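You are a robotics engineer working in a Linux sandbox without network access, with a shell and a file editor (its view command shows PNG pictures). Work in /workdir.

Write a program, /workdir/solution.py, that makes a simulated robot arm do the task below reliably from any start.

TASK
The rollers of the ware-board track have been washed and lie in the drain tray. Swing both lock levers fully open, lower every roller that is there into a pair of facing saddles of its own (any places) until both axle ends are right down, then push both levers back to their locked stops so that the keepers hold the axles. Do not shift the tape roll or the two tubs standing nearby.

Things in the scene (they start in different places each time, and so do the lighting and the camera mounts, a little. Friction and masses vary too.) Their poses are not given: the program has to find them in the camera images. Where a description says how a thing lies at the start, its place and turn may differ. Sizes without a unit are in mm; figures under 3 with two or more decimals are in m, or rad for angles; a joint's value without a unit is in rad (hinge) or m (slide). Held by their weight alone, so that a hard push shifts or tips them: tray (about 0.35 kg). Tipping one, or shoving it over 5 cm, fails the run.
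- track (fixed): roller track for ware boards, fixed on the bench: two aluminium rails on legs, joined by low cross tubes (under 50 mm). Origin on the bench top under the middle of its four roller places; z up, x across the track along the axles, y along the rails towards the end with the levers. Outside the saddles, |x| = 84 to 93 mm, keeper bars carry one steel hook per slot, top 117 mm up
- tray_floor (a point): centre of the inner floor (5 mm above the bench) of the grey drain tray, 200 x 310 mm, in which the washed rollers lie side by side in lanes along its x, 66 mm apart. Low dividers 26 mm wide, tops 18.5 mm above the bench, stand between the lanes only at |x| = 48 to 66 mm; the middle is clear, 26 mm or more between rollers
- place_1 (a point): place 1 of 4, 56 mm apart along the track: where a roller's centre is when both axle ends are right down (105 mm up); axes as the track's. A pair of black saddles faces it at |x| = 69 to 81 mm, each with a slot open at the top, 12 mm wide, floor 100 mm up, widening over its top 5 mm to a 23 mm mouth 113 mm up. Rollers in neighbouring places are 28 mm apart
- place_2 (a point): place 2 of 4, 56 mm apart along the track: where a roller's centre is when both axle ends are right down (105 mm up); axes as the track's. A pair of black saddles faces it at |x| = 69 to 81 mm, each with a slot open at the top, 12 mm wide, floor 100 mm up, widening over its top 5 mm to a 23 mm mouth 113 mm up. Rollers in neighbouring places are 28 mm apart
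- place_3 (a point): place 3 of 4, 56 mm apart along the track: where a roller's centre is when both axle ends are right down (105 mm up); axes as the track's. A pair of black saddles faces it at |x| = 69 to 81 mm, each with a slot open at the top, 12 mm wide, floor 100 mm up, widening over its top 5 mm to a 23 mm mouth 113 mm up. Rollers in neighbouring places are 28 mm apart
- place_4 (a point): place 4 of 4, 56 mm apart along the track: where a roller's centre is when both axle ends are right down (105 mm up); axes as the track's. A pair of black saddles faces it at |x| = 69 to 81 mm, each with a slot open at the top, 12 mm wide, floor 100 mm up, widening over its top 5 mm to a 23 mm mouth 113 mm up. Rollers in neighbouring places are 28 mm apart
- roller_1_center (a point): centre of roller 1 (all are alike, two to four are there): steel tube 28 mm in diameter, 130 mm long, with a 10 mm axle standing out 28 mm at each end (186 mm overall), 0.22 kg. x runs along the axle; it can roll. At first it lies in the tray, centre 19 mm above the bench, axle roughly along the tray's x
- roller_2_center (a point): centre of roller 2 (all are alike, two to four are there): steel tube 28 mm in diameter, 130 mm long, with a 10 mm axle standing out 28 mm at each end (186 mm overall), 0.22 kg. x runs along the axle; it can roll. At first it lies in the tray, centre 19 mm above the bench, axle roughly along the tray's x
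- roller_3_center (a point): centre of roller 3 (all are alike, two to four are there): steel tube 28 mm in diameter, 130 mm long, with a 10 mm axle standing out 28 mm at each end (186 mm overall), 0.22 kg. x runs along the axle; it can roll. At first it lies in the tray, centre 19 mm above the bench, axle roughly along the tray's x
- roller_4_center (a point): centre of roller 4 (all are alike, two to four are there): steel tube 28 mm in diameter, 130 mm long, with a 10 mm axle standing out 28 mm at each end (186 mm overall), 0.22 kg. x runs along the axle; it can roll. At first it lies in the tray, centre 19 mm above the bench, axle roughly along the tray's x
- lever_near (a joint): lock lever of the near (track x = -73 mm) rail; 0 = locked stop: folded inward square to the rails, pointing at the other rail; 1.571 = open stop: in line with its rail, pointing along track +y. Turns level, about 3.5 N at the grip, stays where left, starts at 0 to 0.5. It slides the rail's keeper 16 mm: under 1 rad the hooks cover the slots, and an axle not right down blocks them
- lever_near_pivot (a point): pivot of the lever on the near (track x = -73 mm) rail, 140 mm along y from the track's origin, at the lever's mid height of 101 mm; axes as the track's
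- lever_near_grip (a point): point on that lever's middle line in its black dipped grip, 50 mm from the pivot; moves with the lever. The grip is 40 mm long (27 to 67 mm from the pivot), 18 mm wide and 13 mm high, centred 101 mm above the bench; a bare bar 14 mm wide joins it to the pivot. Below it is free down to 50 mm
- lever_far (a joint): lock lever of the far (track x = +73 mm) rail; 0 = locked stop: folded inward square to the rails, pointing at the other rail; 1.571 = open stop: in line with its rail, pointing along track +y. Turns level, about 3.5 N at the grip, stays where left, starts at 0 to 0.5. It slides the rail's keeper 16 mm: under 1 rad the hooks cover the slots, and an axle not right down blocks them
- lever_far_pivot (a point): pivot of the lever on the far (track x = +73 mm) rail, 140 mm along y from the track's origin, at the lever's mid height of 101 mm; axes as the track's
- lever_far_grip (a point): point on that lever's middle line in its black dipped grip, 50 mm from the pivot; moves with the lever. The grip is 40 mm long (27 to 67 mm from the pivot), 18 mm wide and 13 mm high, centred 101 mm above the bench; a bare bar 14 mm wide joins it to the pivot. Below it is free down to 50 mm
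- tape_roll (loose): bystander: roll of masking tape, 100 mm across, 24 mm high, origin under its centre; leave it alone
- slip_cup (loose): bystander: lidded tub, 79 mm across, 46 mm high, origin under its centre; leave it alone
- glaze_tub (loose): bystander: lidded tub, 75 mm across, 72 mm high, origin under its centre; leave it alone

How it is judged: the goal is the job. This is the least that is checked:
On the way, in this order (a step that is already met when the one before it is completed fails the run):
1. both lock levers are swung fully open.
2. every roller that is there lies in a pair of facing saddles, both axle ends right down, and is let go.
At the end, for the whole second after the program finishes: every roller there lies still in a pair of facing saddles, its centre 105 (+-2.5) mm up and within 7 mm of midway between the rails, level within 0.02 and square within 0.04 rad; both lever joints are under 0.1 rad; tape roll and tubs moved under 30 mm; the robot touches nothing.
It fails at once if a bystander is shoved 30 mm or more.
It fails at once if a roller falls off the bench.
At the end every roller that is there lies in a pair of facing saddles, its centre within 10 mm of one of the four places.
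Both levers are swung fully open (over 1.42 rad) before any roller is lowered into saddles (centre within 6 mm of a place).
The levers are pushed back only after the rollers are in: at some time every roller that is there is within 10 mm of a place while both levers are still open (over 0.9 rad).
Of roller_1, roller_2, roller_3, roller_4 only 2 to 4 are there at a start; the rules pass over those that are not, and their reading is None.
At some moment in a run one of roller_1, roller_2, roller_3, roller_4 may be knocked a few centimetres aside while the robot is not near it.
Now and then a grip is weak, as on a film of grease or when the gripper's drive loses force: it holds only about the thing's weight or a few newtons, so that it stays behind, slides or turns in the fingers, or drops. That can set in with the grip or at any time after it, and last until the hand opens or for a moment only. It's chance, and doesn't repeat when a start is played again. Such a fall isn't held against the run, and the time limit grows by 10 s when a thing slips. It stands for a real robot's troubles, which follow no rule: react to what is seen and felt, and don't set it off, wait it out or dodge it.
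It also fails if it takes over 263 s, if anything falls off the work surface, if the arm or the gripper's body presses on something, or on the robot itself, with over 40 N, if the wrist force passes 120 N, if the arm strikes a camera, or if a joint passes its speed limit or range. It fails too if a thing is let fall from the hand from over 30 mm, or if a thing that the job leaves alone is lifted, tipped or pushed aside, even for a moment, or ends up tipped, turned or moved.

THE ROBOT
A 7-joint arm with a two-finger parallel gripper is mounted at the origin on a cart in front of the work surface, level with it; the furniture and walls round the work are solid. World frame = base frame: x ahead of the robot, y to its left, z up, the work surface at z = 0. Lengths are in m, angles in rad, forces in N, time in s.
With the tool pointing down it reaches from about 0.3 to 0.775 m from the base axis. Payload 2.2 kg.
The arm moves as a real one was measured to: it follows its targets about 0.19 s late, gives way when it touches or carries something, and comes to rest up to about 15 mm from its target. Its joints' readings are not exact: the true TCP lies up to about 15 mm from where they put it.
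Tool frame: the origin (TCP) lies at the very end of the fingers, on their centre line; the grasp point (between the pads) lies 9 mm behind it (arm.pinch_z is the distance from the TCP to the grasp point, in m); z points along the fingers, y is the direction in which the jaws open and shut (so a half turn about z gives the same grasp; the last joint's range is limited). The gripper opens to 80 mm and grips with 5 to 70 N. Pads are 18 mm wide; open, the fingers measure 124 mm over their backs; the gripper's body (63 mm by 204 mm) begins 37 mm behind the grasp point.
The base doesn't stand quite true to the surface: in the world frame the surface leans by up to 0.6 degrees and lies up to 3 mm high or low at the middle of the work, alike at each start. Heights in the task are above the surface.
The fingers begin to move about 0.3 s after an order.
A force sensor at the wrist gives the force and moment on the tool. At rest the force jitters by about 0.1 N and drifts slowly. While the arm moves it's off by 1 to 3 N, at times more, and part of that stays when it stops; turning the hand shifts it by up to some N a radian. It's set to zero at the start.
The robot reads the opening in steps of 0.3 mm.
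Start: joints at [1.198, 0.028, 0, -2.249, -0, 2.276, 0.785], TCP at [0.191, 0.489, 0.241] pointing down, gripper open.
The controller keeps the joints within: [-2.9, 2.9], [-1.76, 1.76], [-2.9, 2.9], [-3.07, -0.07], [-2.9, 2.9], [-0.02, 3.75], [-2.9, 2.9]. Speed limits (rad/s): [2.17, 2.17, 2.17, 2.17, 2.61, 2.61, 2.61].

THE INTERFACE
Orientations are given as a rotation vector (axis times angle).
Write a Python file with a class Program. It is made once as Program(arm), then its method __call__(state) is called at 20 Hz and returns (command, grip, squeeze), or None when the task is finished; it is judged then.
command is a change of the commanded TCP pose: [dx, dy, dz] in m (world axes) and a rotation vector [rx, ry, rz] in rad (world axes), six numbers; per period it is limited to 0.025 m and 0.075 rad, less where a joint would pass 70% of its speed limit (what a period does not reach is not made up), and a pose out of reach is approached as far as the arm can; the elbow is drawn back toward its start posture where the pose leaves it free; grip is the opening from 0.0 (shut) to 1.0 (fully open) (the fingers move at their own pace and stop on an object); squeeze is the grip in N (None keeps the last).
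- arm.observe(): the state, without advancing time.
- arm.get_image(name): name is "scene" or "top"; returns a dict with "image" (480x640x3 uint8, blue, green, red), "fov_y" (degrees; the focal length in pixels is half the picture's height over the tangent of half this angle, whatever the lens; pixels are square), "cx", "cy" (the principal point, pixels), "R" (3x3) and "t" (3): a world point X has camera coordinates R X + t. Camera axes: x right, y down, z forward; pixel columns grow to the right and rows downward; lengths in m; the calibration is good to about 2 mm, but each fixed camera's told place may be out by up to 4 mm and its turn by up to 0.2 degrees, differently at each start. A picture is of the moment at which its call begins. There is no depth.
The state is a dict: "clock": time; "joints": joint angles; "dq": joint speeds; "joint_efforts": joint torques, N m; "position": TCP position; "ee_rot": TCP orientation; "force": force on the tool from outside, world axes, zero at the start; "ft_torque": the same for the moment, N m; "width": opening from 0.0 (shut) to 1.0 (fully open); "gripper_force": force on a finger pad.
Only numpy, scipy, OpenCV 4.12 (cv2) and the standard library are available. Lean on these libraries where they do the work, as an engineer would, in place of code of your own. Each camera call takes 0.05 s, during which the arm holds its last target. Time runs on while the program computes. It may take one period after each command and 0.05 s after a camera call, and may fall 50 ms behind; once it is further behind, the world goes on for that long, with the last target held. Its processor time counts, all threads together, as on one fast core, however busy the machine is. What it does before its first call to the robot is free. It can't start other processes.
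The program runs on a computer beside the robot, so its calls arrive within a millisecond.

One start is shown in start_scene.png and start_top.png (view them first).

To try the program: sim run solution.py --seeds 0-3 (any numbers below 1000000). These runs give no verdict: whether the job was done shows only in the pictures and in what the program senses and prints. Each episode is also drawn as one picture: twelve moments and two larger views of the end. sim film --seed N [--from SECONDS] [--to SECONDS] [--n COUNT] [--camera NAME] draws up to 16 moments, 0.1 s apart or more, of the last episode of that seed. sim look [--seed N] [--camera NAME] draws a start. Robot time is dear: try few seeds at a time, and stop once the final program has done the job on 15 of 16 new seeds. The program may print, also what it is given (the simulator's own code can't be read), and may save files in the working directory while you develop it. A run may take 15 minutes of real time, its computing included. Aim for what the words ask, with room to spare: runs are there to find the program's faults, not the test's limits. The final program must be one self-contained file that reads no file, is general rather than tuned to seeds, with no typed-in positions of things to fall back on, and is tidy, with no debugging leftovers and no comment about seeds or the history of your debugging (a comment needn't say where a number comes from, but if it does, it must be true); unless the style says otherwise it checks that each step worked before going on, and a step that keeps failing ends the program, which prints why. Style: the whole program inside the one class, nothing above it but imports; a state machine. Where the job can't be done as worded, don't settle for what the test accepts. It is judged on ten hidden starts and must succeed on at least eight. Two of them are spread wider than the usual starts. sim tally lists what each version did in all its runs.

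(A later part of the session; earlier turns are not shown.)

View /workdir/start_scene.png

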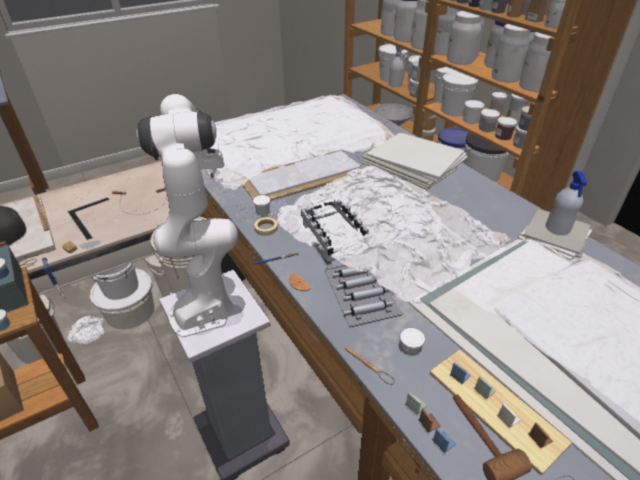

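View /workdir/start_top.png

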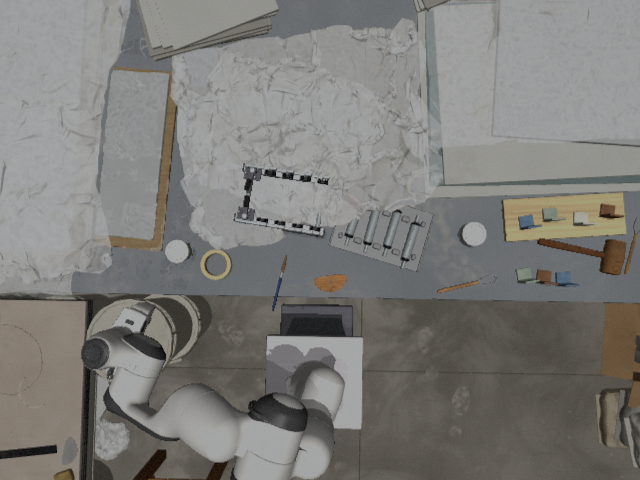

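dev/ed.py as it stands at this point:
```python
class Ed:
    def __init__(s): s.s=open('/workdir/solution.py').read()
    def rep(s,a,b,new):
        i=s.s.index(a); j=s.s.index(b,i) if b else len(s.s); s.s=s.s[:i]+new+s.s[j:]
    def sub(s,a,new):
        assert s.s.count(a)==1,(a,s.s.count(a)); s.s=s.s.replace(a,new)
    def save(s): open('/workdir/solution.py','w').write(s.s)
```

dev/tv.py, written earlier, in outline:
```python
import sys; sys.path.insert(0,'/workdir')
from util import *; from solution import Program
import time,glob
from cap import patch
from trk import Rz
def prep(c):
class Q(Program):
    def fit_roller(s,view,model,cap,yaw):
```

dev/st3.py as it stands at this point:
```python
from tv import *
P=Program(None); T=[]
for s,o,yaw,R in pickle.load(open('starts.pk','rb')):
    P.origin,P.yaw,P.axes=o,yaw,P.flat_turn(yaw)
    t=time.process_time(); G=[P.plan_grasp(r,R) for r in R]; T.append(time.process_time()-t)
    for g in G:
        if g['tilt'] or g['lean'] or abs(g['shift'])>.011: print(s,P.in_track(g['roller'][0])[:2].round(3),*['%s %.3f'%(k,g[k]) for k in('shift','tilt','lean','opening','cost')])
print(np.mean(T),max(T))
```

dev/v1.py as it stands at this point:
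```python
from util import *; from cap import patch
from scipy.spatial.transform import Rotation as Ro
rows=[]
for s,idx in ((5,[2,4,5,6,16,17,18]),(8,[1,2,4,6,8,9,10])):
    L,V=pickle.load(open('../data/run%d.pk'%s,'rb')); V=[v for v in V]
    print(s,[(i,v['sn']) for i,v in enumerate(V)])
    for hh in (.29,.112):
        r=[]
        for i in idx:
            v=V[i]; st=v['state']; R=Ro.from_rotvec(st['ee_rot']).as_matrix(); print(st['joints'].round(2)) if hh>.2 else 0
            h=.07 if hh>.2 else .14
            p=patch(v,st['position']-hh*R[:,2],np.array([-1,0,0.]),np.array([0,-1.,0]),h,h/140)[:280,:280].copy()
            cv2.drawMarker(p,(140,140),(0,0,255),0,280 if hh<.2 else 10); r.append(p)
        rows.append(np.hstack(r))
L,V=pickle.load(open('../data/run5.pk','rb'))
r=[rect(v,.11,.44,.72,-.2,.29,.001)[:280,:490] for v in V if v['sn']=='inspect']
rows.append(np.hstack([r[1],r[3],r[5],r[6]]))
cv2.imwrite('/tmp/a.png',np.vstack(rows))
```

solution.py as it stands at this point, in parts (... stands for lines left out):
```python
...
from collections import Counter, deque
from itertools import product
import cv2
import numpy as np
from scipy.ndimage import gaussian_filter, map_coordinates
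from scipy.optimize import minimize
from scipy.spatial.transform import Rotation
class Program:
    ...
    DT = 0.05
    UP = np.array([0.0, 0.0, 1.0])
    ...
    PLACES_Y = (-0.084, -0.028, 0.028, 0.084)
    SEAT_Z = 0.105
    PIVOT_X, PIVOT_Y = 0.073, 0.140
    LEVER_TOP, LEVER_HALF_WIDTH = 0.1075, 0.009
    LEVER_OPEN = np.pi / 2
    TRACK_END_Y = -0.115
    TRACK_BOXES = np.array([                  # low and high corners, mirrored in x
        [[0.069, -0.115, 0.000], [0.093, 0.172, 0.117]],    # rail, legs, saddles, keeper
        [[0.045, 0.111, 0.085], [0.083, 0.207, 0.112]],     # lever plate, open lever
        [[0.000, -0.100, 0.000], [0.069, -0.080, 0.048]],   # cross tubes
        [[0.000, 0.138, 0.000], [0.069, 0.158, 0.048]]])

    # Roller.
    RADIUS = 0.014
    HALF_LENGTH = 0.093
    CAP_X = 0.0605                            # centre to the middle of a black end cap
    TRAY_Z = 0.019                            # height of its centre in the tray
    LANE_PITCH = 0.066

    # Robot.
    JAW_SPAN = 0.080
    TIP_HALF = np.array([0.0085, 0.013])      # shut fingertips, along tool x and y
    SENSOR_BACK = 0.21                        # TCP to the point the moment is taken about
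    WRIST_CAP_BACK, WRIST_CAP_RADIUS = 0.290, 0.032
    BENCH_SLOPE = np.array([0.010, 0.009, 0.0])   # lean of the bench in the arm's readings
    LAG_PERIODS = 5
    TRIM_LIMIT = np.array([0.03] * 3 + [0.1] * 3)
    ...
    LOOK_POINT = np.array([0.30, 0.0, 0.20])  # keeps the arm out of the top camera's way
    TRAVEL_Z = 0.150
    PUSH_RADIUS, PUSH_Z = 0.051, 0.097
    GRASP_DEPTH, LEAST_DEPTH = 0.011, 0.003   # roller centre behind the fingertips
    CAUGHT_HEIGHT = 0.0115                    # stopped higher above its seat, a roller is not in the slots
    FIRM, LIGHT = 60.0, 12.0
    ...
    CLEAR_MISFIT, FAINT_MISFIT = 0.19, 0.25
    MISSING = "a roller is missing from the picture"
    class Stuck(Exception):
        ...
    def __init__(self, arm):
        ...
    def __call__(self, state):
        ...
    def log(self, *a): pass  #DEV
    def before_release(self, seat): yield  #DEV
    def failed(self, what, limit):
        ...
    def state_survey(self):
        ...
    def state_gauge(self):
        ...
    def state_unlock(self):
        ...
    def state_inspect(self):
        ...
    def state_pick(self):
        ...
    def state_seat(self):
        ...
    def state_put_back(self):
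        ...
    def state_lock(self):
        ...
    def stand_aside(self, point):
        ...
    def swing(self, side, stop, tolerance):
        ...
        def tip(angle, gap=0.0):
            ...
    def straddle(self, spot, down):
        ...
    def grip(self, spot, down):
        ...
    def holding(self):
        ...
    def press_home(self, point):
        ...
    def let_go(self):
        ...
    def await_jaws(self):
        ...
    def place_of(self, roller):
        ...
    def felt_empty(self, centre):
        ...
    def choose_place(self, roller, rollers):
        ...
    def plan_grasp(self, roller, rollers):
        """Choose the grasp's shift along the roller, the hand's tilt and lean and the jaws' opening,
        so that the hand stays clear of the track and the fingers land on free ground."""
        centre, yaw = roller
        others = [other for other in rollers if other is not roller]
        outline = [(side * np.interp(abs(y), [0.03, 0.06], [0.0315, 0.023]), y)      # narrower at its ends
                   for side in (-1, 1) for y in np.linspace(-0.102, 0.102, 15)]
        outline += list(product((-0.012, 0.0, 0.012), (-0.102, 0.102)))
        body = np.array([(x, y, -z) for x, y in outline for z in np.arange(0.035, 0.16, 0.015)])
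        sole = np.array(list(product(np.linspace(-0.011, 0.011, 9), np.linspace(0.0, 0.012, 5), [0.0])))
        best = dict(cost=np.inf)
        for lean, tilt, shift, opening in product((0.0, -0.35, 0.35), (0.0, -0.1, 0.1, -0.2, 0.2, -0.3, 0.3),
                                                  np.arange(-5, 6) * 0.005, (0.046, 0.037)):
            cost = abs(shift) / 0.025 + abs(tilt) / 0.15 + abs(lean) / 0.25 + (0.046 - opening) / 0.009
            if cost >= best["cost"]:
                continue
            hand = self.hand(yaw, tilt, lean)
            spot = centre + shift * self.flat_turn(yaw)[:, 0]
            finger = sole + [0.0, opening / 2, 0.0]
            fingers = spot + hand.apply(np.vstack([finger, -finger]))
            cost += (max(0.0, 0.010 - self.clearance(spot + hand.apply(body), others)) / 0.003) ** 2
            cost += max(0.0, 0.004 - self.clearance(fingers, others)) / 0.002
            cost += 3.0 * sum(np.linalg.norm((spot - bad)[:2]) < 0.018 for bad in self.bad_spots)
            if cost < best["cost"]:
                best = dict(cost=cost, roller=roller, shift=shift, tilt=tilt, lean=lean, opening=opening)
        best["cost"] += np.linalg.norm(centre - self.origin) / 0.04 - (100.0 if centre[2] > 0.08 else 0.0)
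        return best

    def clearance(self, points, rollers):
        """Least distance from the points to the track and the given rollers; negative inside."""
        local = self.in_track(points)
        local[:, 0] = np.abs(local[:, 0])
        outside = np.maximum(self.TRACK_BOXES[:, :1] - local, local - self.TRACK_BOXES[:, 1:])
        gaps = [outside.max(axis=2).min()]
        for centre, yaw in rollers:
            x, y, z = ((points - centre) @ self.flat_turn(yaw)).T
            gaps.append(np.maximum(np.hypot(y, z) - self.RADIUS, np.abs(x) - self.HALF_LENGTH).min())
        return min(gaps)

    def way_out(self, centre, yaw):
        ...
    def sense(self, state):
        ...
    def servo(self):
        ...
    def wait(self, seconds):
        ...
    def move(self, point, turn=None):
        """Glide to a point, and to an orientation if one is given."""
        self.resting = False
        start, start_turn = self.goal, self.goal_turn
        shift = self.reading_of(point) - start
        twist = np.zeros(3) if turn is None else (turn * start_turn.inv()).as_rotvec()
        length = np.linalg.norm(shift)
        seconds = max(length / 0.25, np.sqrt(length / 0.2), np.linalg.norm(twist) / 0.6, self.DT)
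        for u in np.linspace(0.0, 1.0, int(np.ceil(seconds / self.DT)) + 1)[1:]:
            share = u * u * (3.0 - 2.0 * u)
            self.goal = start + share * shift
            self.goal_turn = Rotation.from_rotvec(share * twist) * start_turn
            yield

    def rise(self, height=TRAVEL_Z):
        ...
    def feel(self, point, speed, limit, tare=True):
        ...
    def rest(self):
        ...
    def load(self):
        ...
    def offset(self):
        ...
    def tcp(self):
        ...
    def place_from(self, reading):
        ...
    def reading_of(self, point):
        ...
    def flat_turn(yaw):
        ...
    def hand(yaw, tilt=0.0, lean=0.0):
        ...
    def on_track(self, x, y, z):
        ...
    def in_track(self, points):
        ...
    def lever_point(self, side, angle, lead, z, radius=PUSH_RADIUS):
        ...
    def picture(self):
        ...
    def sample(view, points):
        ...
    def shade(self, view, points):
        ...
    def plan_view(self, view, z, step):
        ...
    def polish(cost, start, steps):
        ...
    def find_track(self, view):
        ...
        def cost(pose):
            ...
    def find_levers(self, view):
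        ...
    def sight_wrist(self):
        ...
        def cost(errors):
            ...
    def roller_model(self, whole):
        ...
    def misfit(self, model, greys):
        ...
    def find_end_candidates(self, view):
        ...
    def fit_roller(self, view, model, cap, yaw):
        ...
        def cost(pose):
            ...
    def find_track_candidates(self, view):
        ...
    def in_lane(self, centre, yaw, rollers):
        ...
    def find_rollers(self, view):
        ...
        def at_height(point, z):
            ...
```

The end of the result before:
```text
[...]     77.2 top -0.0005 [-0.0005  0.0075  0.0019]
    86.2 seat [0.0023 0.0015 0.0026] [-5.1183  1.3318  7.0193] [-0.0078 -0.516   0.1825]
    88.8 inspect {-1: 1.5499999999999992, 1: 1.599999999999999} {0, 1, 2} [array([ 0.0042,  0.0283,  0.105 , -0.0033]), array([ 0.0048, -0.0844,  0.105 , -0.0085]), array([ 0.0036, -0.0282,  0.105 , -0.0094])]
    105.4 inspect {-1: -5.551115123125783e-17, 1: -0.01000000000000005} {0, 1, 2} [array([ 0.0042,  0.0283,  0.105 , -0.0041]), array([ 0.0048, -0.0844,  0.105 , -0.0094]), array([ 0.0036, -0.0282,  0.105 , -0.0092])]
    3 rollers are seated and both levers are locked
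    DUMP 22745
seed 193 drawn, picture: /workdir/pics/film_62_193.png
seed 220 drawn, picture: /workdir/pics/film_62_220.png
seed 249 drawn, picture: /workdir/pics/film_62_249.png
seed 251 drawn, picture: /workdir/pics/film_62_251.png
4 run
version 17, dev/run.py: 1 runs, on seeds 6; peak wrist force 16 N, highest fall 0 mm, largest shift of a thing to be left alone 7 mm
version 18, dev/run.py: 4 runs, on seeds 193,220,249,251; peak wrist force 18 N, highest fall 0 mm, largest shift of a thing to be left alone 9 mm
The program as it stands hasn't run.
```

```bash
cd /workdir/dev && python3 - <<'E'
import pickle,numpy as np
np.set_printoptions(precision=3,suppress=True,linewidth=220)
lim=np.array([2.17]*4+[2.61]*3)
for s in (249,220,251):
    L,V=pickle.load(open('/workdir/data/run%d.pk'%s,'rb'))
    sp=np.array([np.abs(l['dq'])/lim for l in L]); 
    print(s,[(round(L[i]['clock'],2),L[i]['sn'],int(sp[i].argmax())+1,round(sp[i].max(),2)) for i in np.flatnonzero(sp.max(1)>.58)])
    print('trim max',np.abs([l['trim'] for l in L]).max(0))
L,V=pickle.load(open('/workdir/data/run249.pk','rb'))
for l in L[::2]:
    if 51.5<l['clock']<58.4: print('%.2f'%l['clock'],l['sn'],np.array(l['position'])*1e3,(l['goal']-l['position'])*1e3,np.array(l['force']).round(1),np.array(l['ft_torque']).round(2),'%.4f'%(l['width']*.08),round(l['gripper_force']),l['re'])
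E
```

```text
249 [(42.97, 'pick', 7, np.float64(0.63)), (43.02, 'pick', 7, np.float64(0.67)), (43.07, 'pick', 7, np.float64(0.69)), (43.12, 'pick', 7, np.float64(0.69)), (43.17, 'pick', 7, np.float64(0.67)), (43.22, 'pick', 7, np.float64(0.6)), (50.47, 'pick', 5, np.float64(0.59)), (50.52, 'pick', 5, np.float64(0.58)), (51.37, 'seat', 7, np.float64(0.61)), (51.42, 'seat', 7, np.float64(0.62)), (51.47, 'seat', 7, np.float64(0.62)), (51.52, 'seat', 7, np.float64(0.58))]
trim max [0.016 0.015 0.009 0.025 0.03  0.021]
220 [(93.59, 'pick', 2, np.float64(0.6)), (93.64, 'pick', 4, np.float64(0.63)), (93.69, 'pick', 4, np.float64(0.66)), (93.74, 'pick', 4, np.float64(0.67)), (93.79, 'pick', 4, np.float64(0.68)), (93.84, 'pick', 4, np.float64(0.68)), (93.89, 'pick', 4, np.float64(0.68)), (93.94, 'pick', 4, np.float64(0.66)), (93.99, 'pick', 4, np.float64(0.63)), (94.04, 'pick', 4, np.float64(0.6)), (108.24, 'inspect', 4, np.float64(0.6)), (108.29, 'inspect', 4, np.float64(0.62)), (108.34, 'inspect', 4, np.float64(0.63)), (108.39, 'inspect', 4, np.float64(0.64)), (108.44, 'inspect', 4, np.float64(0.64)), (108.49, 'inspect', 4, np.float64(0.64)), (108.54, 'inspect', 4, np.float64(0.62)), (108.59, 'inspect', 2, np.float64(0.61)), (108.64, 'inspect', 2, np.float64(0.6)), (108.69, 'inspect', 2, np.float64(0.58))]
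trim max [0.015 0.015 0.008 0.026 0.031 0.02 ]
251 [(79.02, 'pick', 7, np.float64(0.59)), (79.07, 'pick', 7, np.float64(0.63)), (79.12, 'pick', 7, np.float64(0.65)), (79.17, 'pick', 5, np.float64(0.66)), (79.22, 'pick', 5, np.float64(0.67)), (79.27, 'pick', 5, np.float64(0.64)), (88.72, 'seat', 7, np.float64(0.61)), (88.77, 'seat', 7, np.float64(0.61)), (88.82, 'seat', 7, np.float64(0.59))]
trim max [0.015 0.023 0.018 0.031 0.033 0.029]
51.57 seat [ 468.154 -142.038  153.407] [36.657  4.948 -8.547] [ 1.3  1.1 -2.5] [0.14 0.65 0.04] 0.0269 60 [0.017 0.006 0.017]
51.67 seat [ 482.824 -131.937  150.95 ] [21.987 -5.154 -6.089] [ 1.5  1.6 -2.7] [0.21 0.64 0.07] 0.0269 60 [0.018 0.008 0.017]
51.77 seat [ 492.369 -128.395  148.   ] [12.443 -8.695 -3.14 ] [ 0.8  1.9 -2.6] [0.24 0.67 0.07] 0.0269 60 [0.016 0.008 0.014]
51.92 seat [ 500.032 -134.188  144.036] [ 8.157 -2.804 -0.71 ] [ 0.9  0.4 -2.6] [0.12 0.69 0.02] 0.0269 60 [ 0.008  0.007 -0.   ]
52.02 seat [ 502.774 -138.706  142.374] [ 8.793  1.812 -0.582] [ 0.5 -0.2 -2.9] [ 0.07  0.75 -0.  ] 0.0269 60 [ 0.004  0.008 -0.007]
52.12 seat [ 505.431 -139.672  141.683] [ 6.141  2.778 -2.052] [ 0.2  0.7 -3. ] [0.14 0.74 0.02] 0.0269 60 [ 0.002  0.007 -0.006]
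52.22 seat [ 507.872 -139.109  141.559] [ 3.704  2.214 -4.088] [ 0.3  0.7 -3. ] [0.12 0.73 0.01] 0.0269 60 [ 0.001  0.006 -0.004]
52.32 seat [ 509.356 -137.331  141.047] [ 2.224  0.436 -5.737] [ 0.3  0.3 -2.8] [0.14 0.74 0.01] 0.0269 60 [-0.     0.003 -0.001]
52.42 seat [ 510.322 -135.273  139.586] [ 1.262 -1.623 -6.436] [ 0.6  0.4 -2.5] [0.16 0.74 0.02] 0.0269 60 [-0.001  0.002  0.001]
52.52 seat [ 510.863 -134.351  137.302] [ 0.725 -2.545 -6.312] [ 0.5  0.7 -2.6] [0.17 0.74 0.04] 0.0269 60 [-0.001  0.001  0.003]
52.62 seat [ 510.963 -134.962  134.558] [ 0.63  -1.935 -5.729] [ 0.5  0.5 -2.5] [0.16 0.74 0.03] 0.0269 60 [-0.001  0.002  0.001]
52.72 seat [ 510.924 -136.331  131.819] [ 0.673 -0.567 -5.15 ] [ 0.5  0.9 -2.9] [0.15 0.75 0.02] 0.0269 60 [-0.001  0.002 -0.003]
52.82 seat [ 511.015 -137.415  129.372] [ 0.586  0.517 -4.864] [-0.   1.2 -3.4] [0.15 0.76 0.02] 0.0269 60 [ 0.     0.002 -0.005]
52.92 seat [ 511.303 -137.655  127.261] [ 0.303  0.757 -4.913] [-0.2  0.7 -3.1] [0.14 0.76 0.01] 0.0269 60 [ 0.001  0.001 -0.007]
53.02 seat [ 511.639 -137.167  125.352] [-0.029  0.268 -5.165] [ 0.5  0.7 -3. ] [0.16 0.75 0.03] 0.0269 60 [ 0.002  0.001 -0.007]
53.12 seat [ 511.853 -136.481  123.474] [-0.239 -0.419 -5.448] [ 0.6  0.8 -2.7] [0.16 0.74 0.02] 0.0269 60 [ 0.002 -0.    -0.006]
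53.22 seat [ 511.851 -136.084  121.495] [-0.233 -0.816 -5.629] [ 0.5  0.3 -2.8] [0.16 0.75 0.03] 0.0269 60 [ 0.003 -0.001 -0.006]
53.32 seat [ 511.709 -136.166  119.404] [-0.087 -0.735 -5.698] [ 0.5  0.7 -2.9] [0.16 0.75 0.02] 0.0269 60 [ 0.002 -0.    -0.005]
53.42 seat [ 511.737 -136.558  117.478] [-0.111 -0.343 -5.933] [ 0.1  1.2 -1.9] [0.23 0.61 0.1 ] 0.0269 60 [ 0.001 -0.001 -0.003]
53.52 seat [ 512.479 -136.619  116.575] [-0.848 -0.282 -7.19 ] [-0.   1.2 -0.9] [0.23 0.52 0.11] 0.0269 60 [-0.002 -0.004 -0.001]
53.62 seat [ 513.113 -136.463  115.748] [-1.479 -0.439 -8.524] [-0.5  1.6 -0. ] [0.26 0.45 0.14] 0.0269 60 [-0.003 -0.006  0.002]
53.72 seat [ 513.466 -136.333  114.597] [0. 0. 0.] [-0.3  1.5  0.7] [0.31 0.31 0.2 ] 0.0269 60 [-0.004 -0.007  0.004]
53.82 seat [ 513.793 -136.21   113.376] [-0.327 -0.124  1.221] [-0.4  2.   1. ] [0.37 0.23 0.25] 0.0269 60 [-0.005 -0.009  0.007]
53.92 seat [ 515.354 -135.985  114.283] [-2.996 -0.348  4.465] [-0.   2.  -0.4] [0.36 0.5  0.22] 0.0269 60 [-0.008 -0.011  0.012]
54.02 seat [ 516.366 -135.784  114.953] [-6.289 -0.549 12.341] [-0.   1.9 -1.4] [0.31 0.63 0.17] 0.0269 60 [-0.008 -0.012  0.011]
54.12 seat [ 516.598 -135.749  115.198] [-8.411 -0.584 19.177] [ 0.2  1.8 -1.8] [0.37 0.63 0.2 ] 0.0269 60 [-0.007 -0.013  0.007]
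54.22 seat [ 516.452 -136.654  117.022] [-8.572  0.322 17.43 ] [ 0.3  1.  -2.8] [0.21 0.78 0.05] 0.0269 60 [-0.006 -0.011  0.003]
54.32 seat [ 515.707 -138.685  121.1  ] [-7.821  2.354 11.187] [ 0.2  0.8 -2.7] [0.14 0.78 0.01] 0.0269 60 [-0.003 -0.007 -0.001]
54.42 seat [ 515.383 -140.021  126.394] [-7.491  3.691  3.728] [ 0.9  0.5 -2.6] [0.11 0.74 0.  ] 0.0269 60 [-0.002 -0.006 -0.003]
54.52 seat [ 514.321 -139.663  130.746] [-6.424  3.334 -2.789] [ 0.4  0.6 -2.7] [0.15 0.72 0.02] 0.0269 60 [-0.001 -0.006 -0.002]
54.62 seat [ 511.816 -138.91   132.753] [-3.912  2.583 -6.961] [ 0.6  0.4 -2.8] [0.13 0.72 0.02] 0.0269 60 [-0.001 -0.005 -0.002]
54.72 seat [ 508.416 -138.093  131.519] [-0.506  1.766 -7.892] [-0.1  0.9 -2.6] [0.14 0.75 0.02] 0.0269 60 [-0.    -0.001 -0.002]
54.82 seat [ 505.313 -137.252  129.039] [ 2.603  0.926 -7.577] [-0.3  0.7 -2.9] [0.13 0.79 0.02] 0.0269 60 [ 0.001  0.005 -0.001]
54.92 seat [ 503.567 -136.191  127.5  ] [ 4.354 -0.134 -8.203] [-0.   0.9 -3.1] [0.15 0.77 0.01] 0.0269 60 [ 0.002  0.009 -0.   ]
55.02 seat [ 503.213 -135.063  126.348] [ 4.714 -1.26  -9.216] [ 0.5  1.1 -2.7] [0.15 0.72 0.03] 0.0269 60 [0.004 0.011 0.001]
55.12 seat [ 502.774 -134.27   124.328] [ 5.159 -2.053 -9.361] [ 0.5  0.7 -2.7] [0.16 0.74 0.03] 0.0269 60 [0.006 0.014 0.002]
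55.22 seat [ 502.823 -134.442  121.682] [ 5.117 -1.879 -8.881] [ 0.4  0.8 -2.8] [0.15 0.72 0.03] 0.0269 60 [0.005 0.012 0.001]
55.32 seat [ 502.956 -135.038  118.291] [ 4.989 -1.282 -7.655] [ 0.6  0.7 -2.5] [0.14 0.72 0.02] 0.0269 60 [ 0.003  0.009 -0.001]
55.42 seat [ 503.155 -135.449  114.59 ] [ 4.796 -0.87  -6.119] [ 0.2  0.8 -2.9] [0.15 0.76 0.02] 0.0269 60 [ 0.001  0.007 -0.002]
55.52 seat [ 504.129 -135.572  111.517] [ 3.828 -0.746 -5.211] [-0.2  1.1 -2.4] [0.26 0.65 0.15] 0.0269 60 [ 0.     0.006 -0.001]
55.62 seat [ 505.962 -135.047  109.606] [ 2.001 -1.27  -5.465] [ 0.5  0.6 -2.6] [0.19 0.73 0.05] 0.0269 60 [-0.     0.004  0.002]
55.72 seat [ 507.08  -135.364  107.646] [ 0.889 -0.952 -5.67 ] [ 0.6  1.1 -2.5] [0.26 0.71 0.13] 0.0269 60 [-0.     0.003  0.003]
55.82 seat [ 507.194 -135.541  105.441] [ 0.781 -0.774 -5.63 ] [-1.4  1.8 -1.2] [0.35 0.81 0.18] 0.0269 60 [-0.     0.003  0.005]
55.92 seat [ 507.27  -135.15   104.434] [ 0.045 -0.417 -1.235] [-5.2  2.6  1.8] [0.48 1.31 0.14] 0.0269 60 [0.    0.002 0.004]
56.02 seat [ 507.287 -135.059  104.361] [ 0.115 -0.588 -2.625] [-5.2  3.1  1.4] [0.5  1.34 0.2 ] 0.0269 60 [0.001 0.002 0.002]
56.12 seat [ 507.271 -135.045  104.345] [ 0.217 -0.68  -4.07 ] [-5.   2.7  1.2] [0.49 1.28 0.21] 0.0269 60 [0.001 0.002 0.002]
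56.22 seat [ 507.256 -135.036  104.33 ] [ 0.318 -0.768 -5.517] [-4.7  3.   1.2] [0.52 1.25 0.22] 0.0269 60 [0.    0.002 0.002]
56.32 seat [ 507.263 -134.963  104.208] [ 0.396 -0.92  -6.856] [-5.3  3.4  2.8] [0.59 1.29 0.2 ] 0.0269 60 [-0.     0.     0.001]
56.42 seat [ 507.306 -134.707  103.914] [0. 0. 0.] [-6.   3.9  4.4] [0.69 1.31 0.19] 0.0269 60 [-0.001 -0.002  0.   ]
56.52 seat [ 507.4   -134.195  103.464] [-0.094 -0.512  0.45 ] [-5.3  3.9  3.3] [0.63 1.22 0.2 ] 0.0269 60 [-0.001 -0.004 -0.   ]
56.62 seat [ 507.556 -134.082  103.478] [-0.249 -0.625  0.436] [-1.1  1.9 -1.6] [0.31 0.88 0.14] 0.0274 12 [-0.001 -0.004 -0.   ]
56.72 seat [ 507.599 -134.111  103.457] [-0.292 -0.596  0.457] [-2.8  2.4 -0.3] [0.47 1.16 0.18] 0.0274 12 [-0.002 -0.004  0.   ]
56.82 seat [ 507.627 -134.113  103.449] [-0.32  -0.594  0.465] [-4.1  3.   0.2] [0.52 1.35 0.19] 0.0274 12 [-0.002 -0.004 -0.   ]
56.92 seat [ 507.614 -134.114  103.434] [-0.308 -0.593  0.48 ] [-4.2  2.7  0.5] [0.54 1.37 0.2 ] 0.0274 12 [-0.002 -0.003 -0.   ]
57.02 seat [ 507.61  -134.107  103.425] [-0.303 -0.6    0.489] [-4.4  3.   0.8] [0.56 1.38 0.2 ] 0.0274 12 [-0.002 -0.003 -0.   ]
57.12 seat [ 507.592 -134.112  103.408] [-0.174 -0.754 -0.625] [-4.7  3.1  0.6] [0.58 1.39 0.2 ] 0.0274 12 [-0.002 -0.003 -0.   ]
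57.22 seat [ 507.583 -134.123  103.408] [-0.055 -0.901 -1.756] [-4.5  3.3  0.7] [0.61 1.37 0.21] 0.0274 12 [-0.002 -0.003 -0.   ]
57.32 seat [ 507.569 -134.127  103.386] [ 0.069 -1.056 -2.865] [-4.5  3.5  1.2] [0.65 1.37 0.23] 0.0274 12 [-0.002 -0.003  0.   ]
57.42 seat [ 507.554 -134.134  103.354] [ 0.195 -1.208 -3.964] [-4.9  3.9  2.1] [0.7  1.38 0.24] 0.0274 12 [-0.002 -0.003  0.   ]
57.52 seat [ 507.541 -134.101  103.275] [ 0.319 -1.399 -5.016] [-5.6  4.2  2.9] [0.75 1.4  0.25] 0.0274 12 [-0.001 -0.003  0.   ]
57.62 seat [ 507.526 -133.998  103.108] [0. 0. 0.] [-6.1  4.6  4.2] [0.83 1.41 0.24] 0.0274 12 [-0.001 -0.003  0.   ]
57.72 seat [ 507.522 -133.78   102.896] [ 0.004 -0.217  0.213] [-5.4  3.9  3.4] [0.71 1.29 0.19] 0.0269 60 [-0.    -0.002 -0.   ]
57.82 seat [ 507.555 -133.727  102.907] [-0.028 -0.271  0.201] [-6.   3.6  2.7] [0.65 1.49 0.2 ] 0.0269 60 [-0.    -0.002 -0.001]
57.92 seat [ 507.548 -133.728  102.9  ] [-0.022 -0.27   0.208] [-5.9  3.5  2.6] [0.67 1.48 0.21] 0.0269 60 [-0.    -0.002 -0.001]
58.02 seat [ 507.68  -133.75   102.964] [-0.154 -0.247  0.144] [-0.5  1.8 -0.6] [0.4  0.69 0.13] 0.0292 1 [-0.    -0.002 -0.001]
58.12 seat [ 508.505 -134.599  103.634] [-0.979  0.601 -0.526] [ 0.4  0.9 -0.3] [0.14 0.53 0.03] 0.0372 0 [-0.001 -0.004 -0.002]
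58.22 seat [ 509.542 -136.336  104.662] [-2.015  2.338 -1.554] [0.6 0.8 0. ] [0.13 0.5  0.03] 0.0397 0 [-0.002 -0.007 -0.004]
58.32 inspect [ 509.985 -137.499  105.178] [-2.459  3.501 -0.68 ] [ 0.4  0.6 -0.3] [0.11 0.51 0.02] 0.0400 0 [-0.003 -0.008 -0.005]
```

```bash
cd /workdir/dev && cat > e3.py <<'E'
from ed import Ed
e=Ed()
e.sub("seconds = max(length / 0.25, np.sqrt(length / 0.2), np.linalg.norm(twist) / 0.6, self.DT)",
      "seconds = max(np.hypot(length / 0.25, np.linalg.norm(twist) / 0.55), np.sqrt(length / 0.2), self.DT)")
e.sub('''            cost += 3.0 * sum(''','''            cost += max(0.0, self.from_lane_middle(spot) - 0.025) / 0.002     # dividers stand further out
            cost += 3.0 * sum(''')
e.sub('''    def clearance(self''','''    def from_lane_middle(self, spot):
        """How far along its tray lane a point lies from where a roller first lay; zero outside the lanes."""
        for centre, yaw in self.first_seen:
            x, y, z = np.abs((spot - centre) @ self.flat_turn(yaw))
            if x < 0.07 and y < self.LANE_PITCH / 2 and z < 0.03:
                return x
        return 0.0

    def clearance(self''')
e.save()
E
python3 e3.py; cat > st4.py <<'E'
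from tv import *
for s in (220,193,249,251,272,101,12,10,0,1):
    V=[prep(v) for v in pickle.load(open('../data/run%d.pk'%s,'rb'))[1] if v['sn'] in('survey','inspect')]
    P=Program(None); P.find_track(V[0]); P.first_seen=P.find_rollers(V[0]); R=P.find_rollers(V[1])
    for r in R:
        g=P.plan_grasp(r,R)
        if g['tilt'] or g['lean'] or g['shift'] or P.from_lane_middle(r[0])>.01: print(s,'%.3f'%P.from_lane_middle(r[0]),*['%s %.3f'%(k,g[k]) for k in('shift','tilt','lean','opening','cost')])
E
python3 st4.py
```

```text
220 0.037 shift -0.010 tilt 0.000 lean -0.350 opening 0.046 cost 9.339
193 0.058 shift -0.015 tilt 0.000 lean 0.000 opening 0.046 cost 11.358
193 0.000 shift 0.005 tilt 0.300 lean 0.000 opening 0.046 cost 7.902
249 0.000 shift -0.025 tilt 0.000 lean 0.350 opening 0.046 cost 7.700
251 0.000 shift -0.025 tilt 0.000 lean 0.350 opening 0.046 cost 11.081
272 0.000 shift -0.020 tilt 0.000 lean 0.350 opening 0.046 cost 7.249
Traceback (most recent call last):
  File "/workdir/dev/st4.py", line 4, in <module>
    P=Program(None); P.find_track(V[0]); P.first_seen=P.find_rollers(V[0]); R=P.find_rollers(V[1])
                                                                                             ~^^^
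IndexError: list index out of range
```

```bash
cd /workdir/dev && cat > e4.py <<'E'
from ed import Ed
e=Ed()
e.sub("cost += max(0.0, self.from_lane_middle(spot) - 0.025) / 0.002     # dividers stand further out","cost += self.divider_overlap(spot) / 0.002")
e.rep("    def from_lane_middle","    def clearance(self",'''    def divider_overlap(self, spot):
        """How far fingers at this point of a tray lane may reach over a divider. The lane's middle
        is taken from the roller that first lay in it."""
        for centre, yaw in self.first_seen:
            x, y, z = np.abs((spot - centre) @ self.flat_turn(yaw))
            if y < self.LANE_PITCH / 2 and z < 0.03:
                return max(0.0, self.DIVIDER_REACH - abs(x - self.DIVIDER_X))
        return 0.0

''')
e.sub("    LANE_PITCH = 0.066\n","    LANE_PITCH = 0.066\n    DIVIDER_X, DIVIDER_REACH = 0.057, 0.031   # reach: half a divider, half a finger, and play\n")
e.sub("np.arange(-5, 6) * 0.005","np.arange(-6, 7) * 0.005")
e.save()
E
python3 e4.py; sed -i "s/or P.from_lane_middle(r\[0\])>.01/or P.divider_overlap(r[0])/; s/P.from_lane_middle/P.divider_overlap/; s/,101,12,10,0,1)/,12,1,3,16,20,6,11,190,203)/" st4.py; python3 st4.py; sed -i 's/    t=time/    P.first_seen=R; t=time/' st3.py; python3 st3.py | grep -v 'shift 0.0[01]. tilt 0.100 lean 0.000'
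```

```text
220 0.011 shift -0.010 tilt 0.000 lean -0.350 opening 0.046 cost 8.839
193 0.030 shift -0.030 tilt 0.000 lean 0.000 opening 0.046 cost 12.112
193 0.000 shift 0.005 tilt 0.300 lean 0.000 opening 0.046 cost 7.902
249 0.000 shift -0.025 tilt 0.000 lean 0.350 opening 0.046 cost 7.700
251 0.000 shift -0.030 tilt 0.000 lean 0.350 opening 0.046 cost 9.956
272 0.000 shift -0.020 tilt 0.000 lean 0.350 opening 0.046 cost 7.249
12 0.016 shift 0.020 tilt 0.000 lean 0.000 opening 0.046 cost 12.407
190 0.000 shift 0.025 tilt 0.100 lean 0.000 opening 0.046 cost 7.432
203 0.009 shift 0.030 tilt 0.100 lean 0.000 opening 0.046 cost 7.328
2 [-0.052 -0.215] shift 0.015 tilt 0.000 lean 0.000 opening 0.046 cost 6.158
15 [ 0.081 -0.205] shift 0.025 tilt 0.000 lean -0.350 opening 0.046 cost 7.923
139 [-0.098 -0.217] shift -0.015 tilt 0.000 lean 0.000 opening 0.046 cost 6.580
157 [-0.088 -0.202] shift -0.015 tilt 0.000 lean 0.000 opening 0.046 cost 6.123
175 [ 0.081 -0.214] shift 0.020 tilt 0.000 lean -0.350 opening 0.046 cost 7.949
184 [-0.087 -0.209] shift -0.025 tilt 0.000 lean 0.350 opening 0.046 cost 8.080
190 [-0.041 -0.197] shift 0.025 tilt 0.200 lean 0.000 opening 0.046 cost 7.973
193 [-0.063 -0.21 ] shift 0.000 tilt 0.300 lean 0.000 opening 0.046 cost 8.098
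218 [-0.075 -0.218] shift 0.000 tilt 0.200 lean 0.000 opening 0.046 cost 7.488
220 [-0.105 -0.194] shift 0.030 tilt 0.000 lean -0.350 opening 0.046 cost 11.744
224 [-0.043 -0.206] shift -0.025 tilt 0.200 lean 0.000 opening 0.046 cost 9.638
236 [-0.105 -0.217] shift 0.000 tilt 0.200 lean 0.000 opening 0.046 cost 7.564
244 [-0.098 -0.22 ] shift 0.025 tilt 0.000 lean 0.000 opening 0.046 cost 7.046
247 [-0.107 -0.222] shift -0.015 tilt 0.000 lean 0.000 opening 0.046 cost 6.781
249 [-0.07  -0.197] shift -0.025 tilt 0.000 lean 0.350 opening 0.046 cost 7.656
251 [-0.097 -0.192] shift -0.025 tilt 0.000 lean 0.350 opening 0.046 cost 9.403
271 [-0.066 -0.194] shift 0.025 tilt 0.100 lean 0.000 opening 0.046 cost 6.804
272 [-0.058 -0.193] shift -0.015 tilt 0.000 lean 0.350 opening 0.046 cost 7.062
289 [-0.063 -0.212] shift 0.020 tilt 0.000 lean -0.350 opening 0.046 cost 8.389
334 [-0.036 -0.21 ] shift 0.000 tilt 0.200 lean 0.000 opening 0.046 cost 7.038
0.010363665621212131 0.12353291199999994
```

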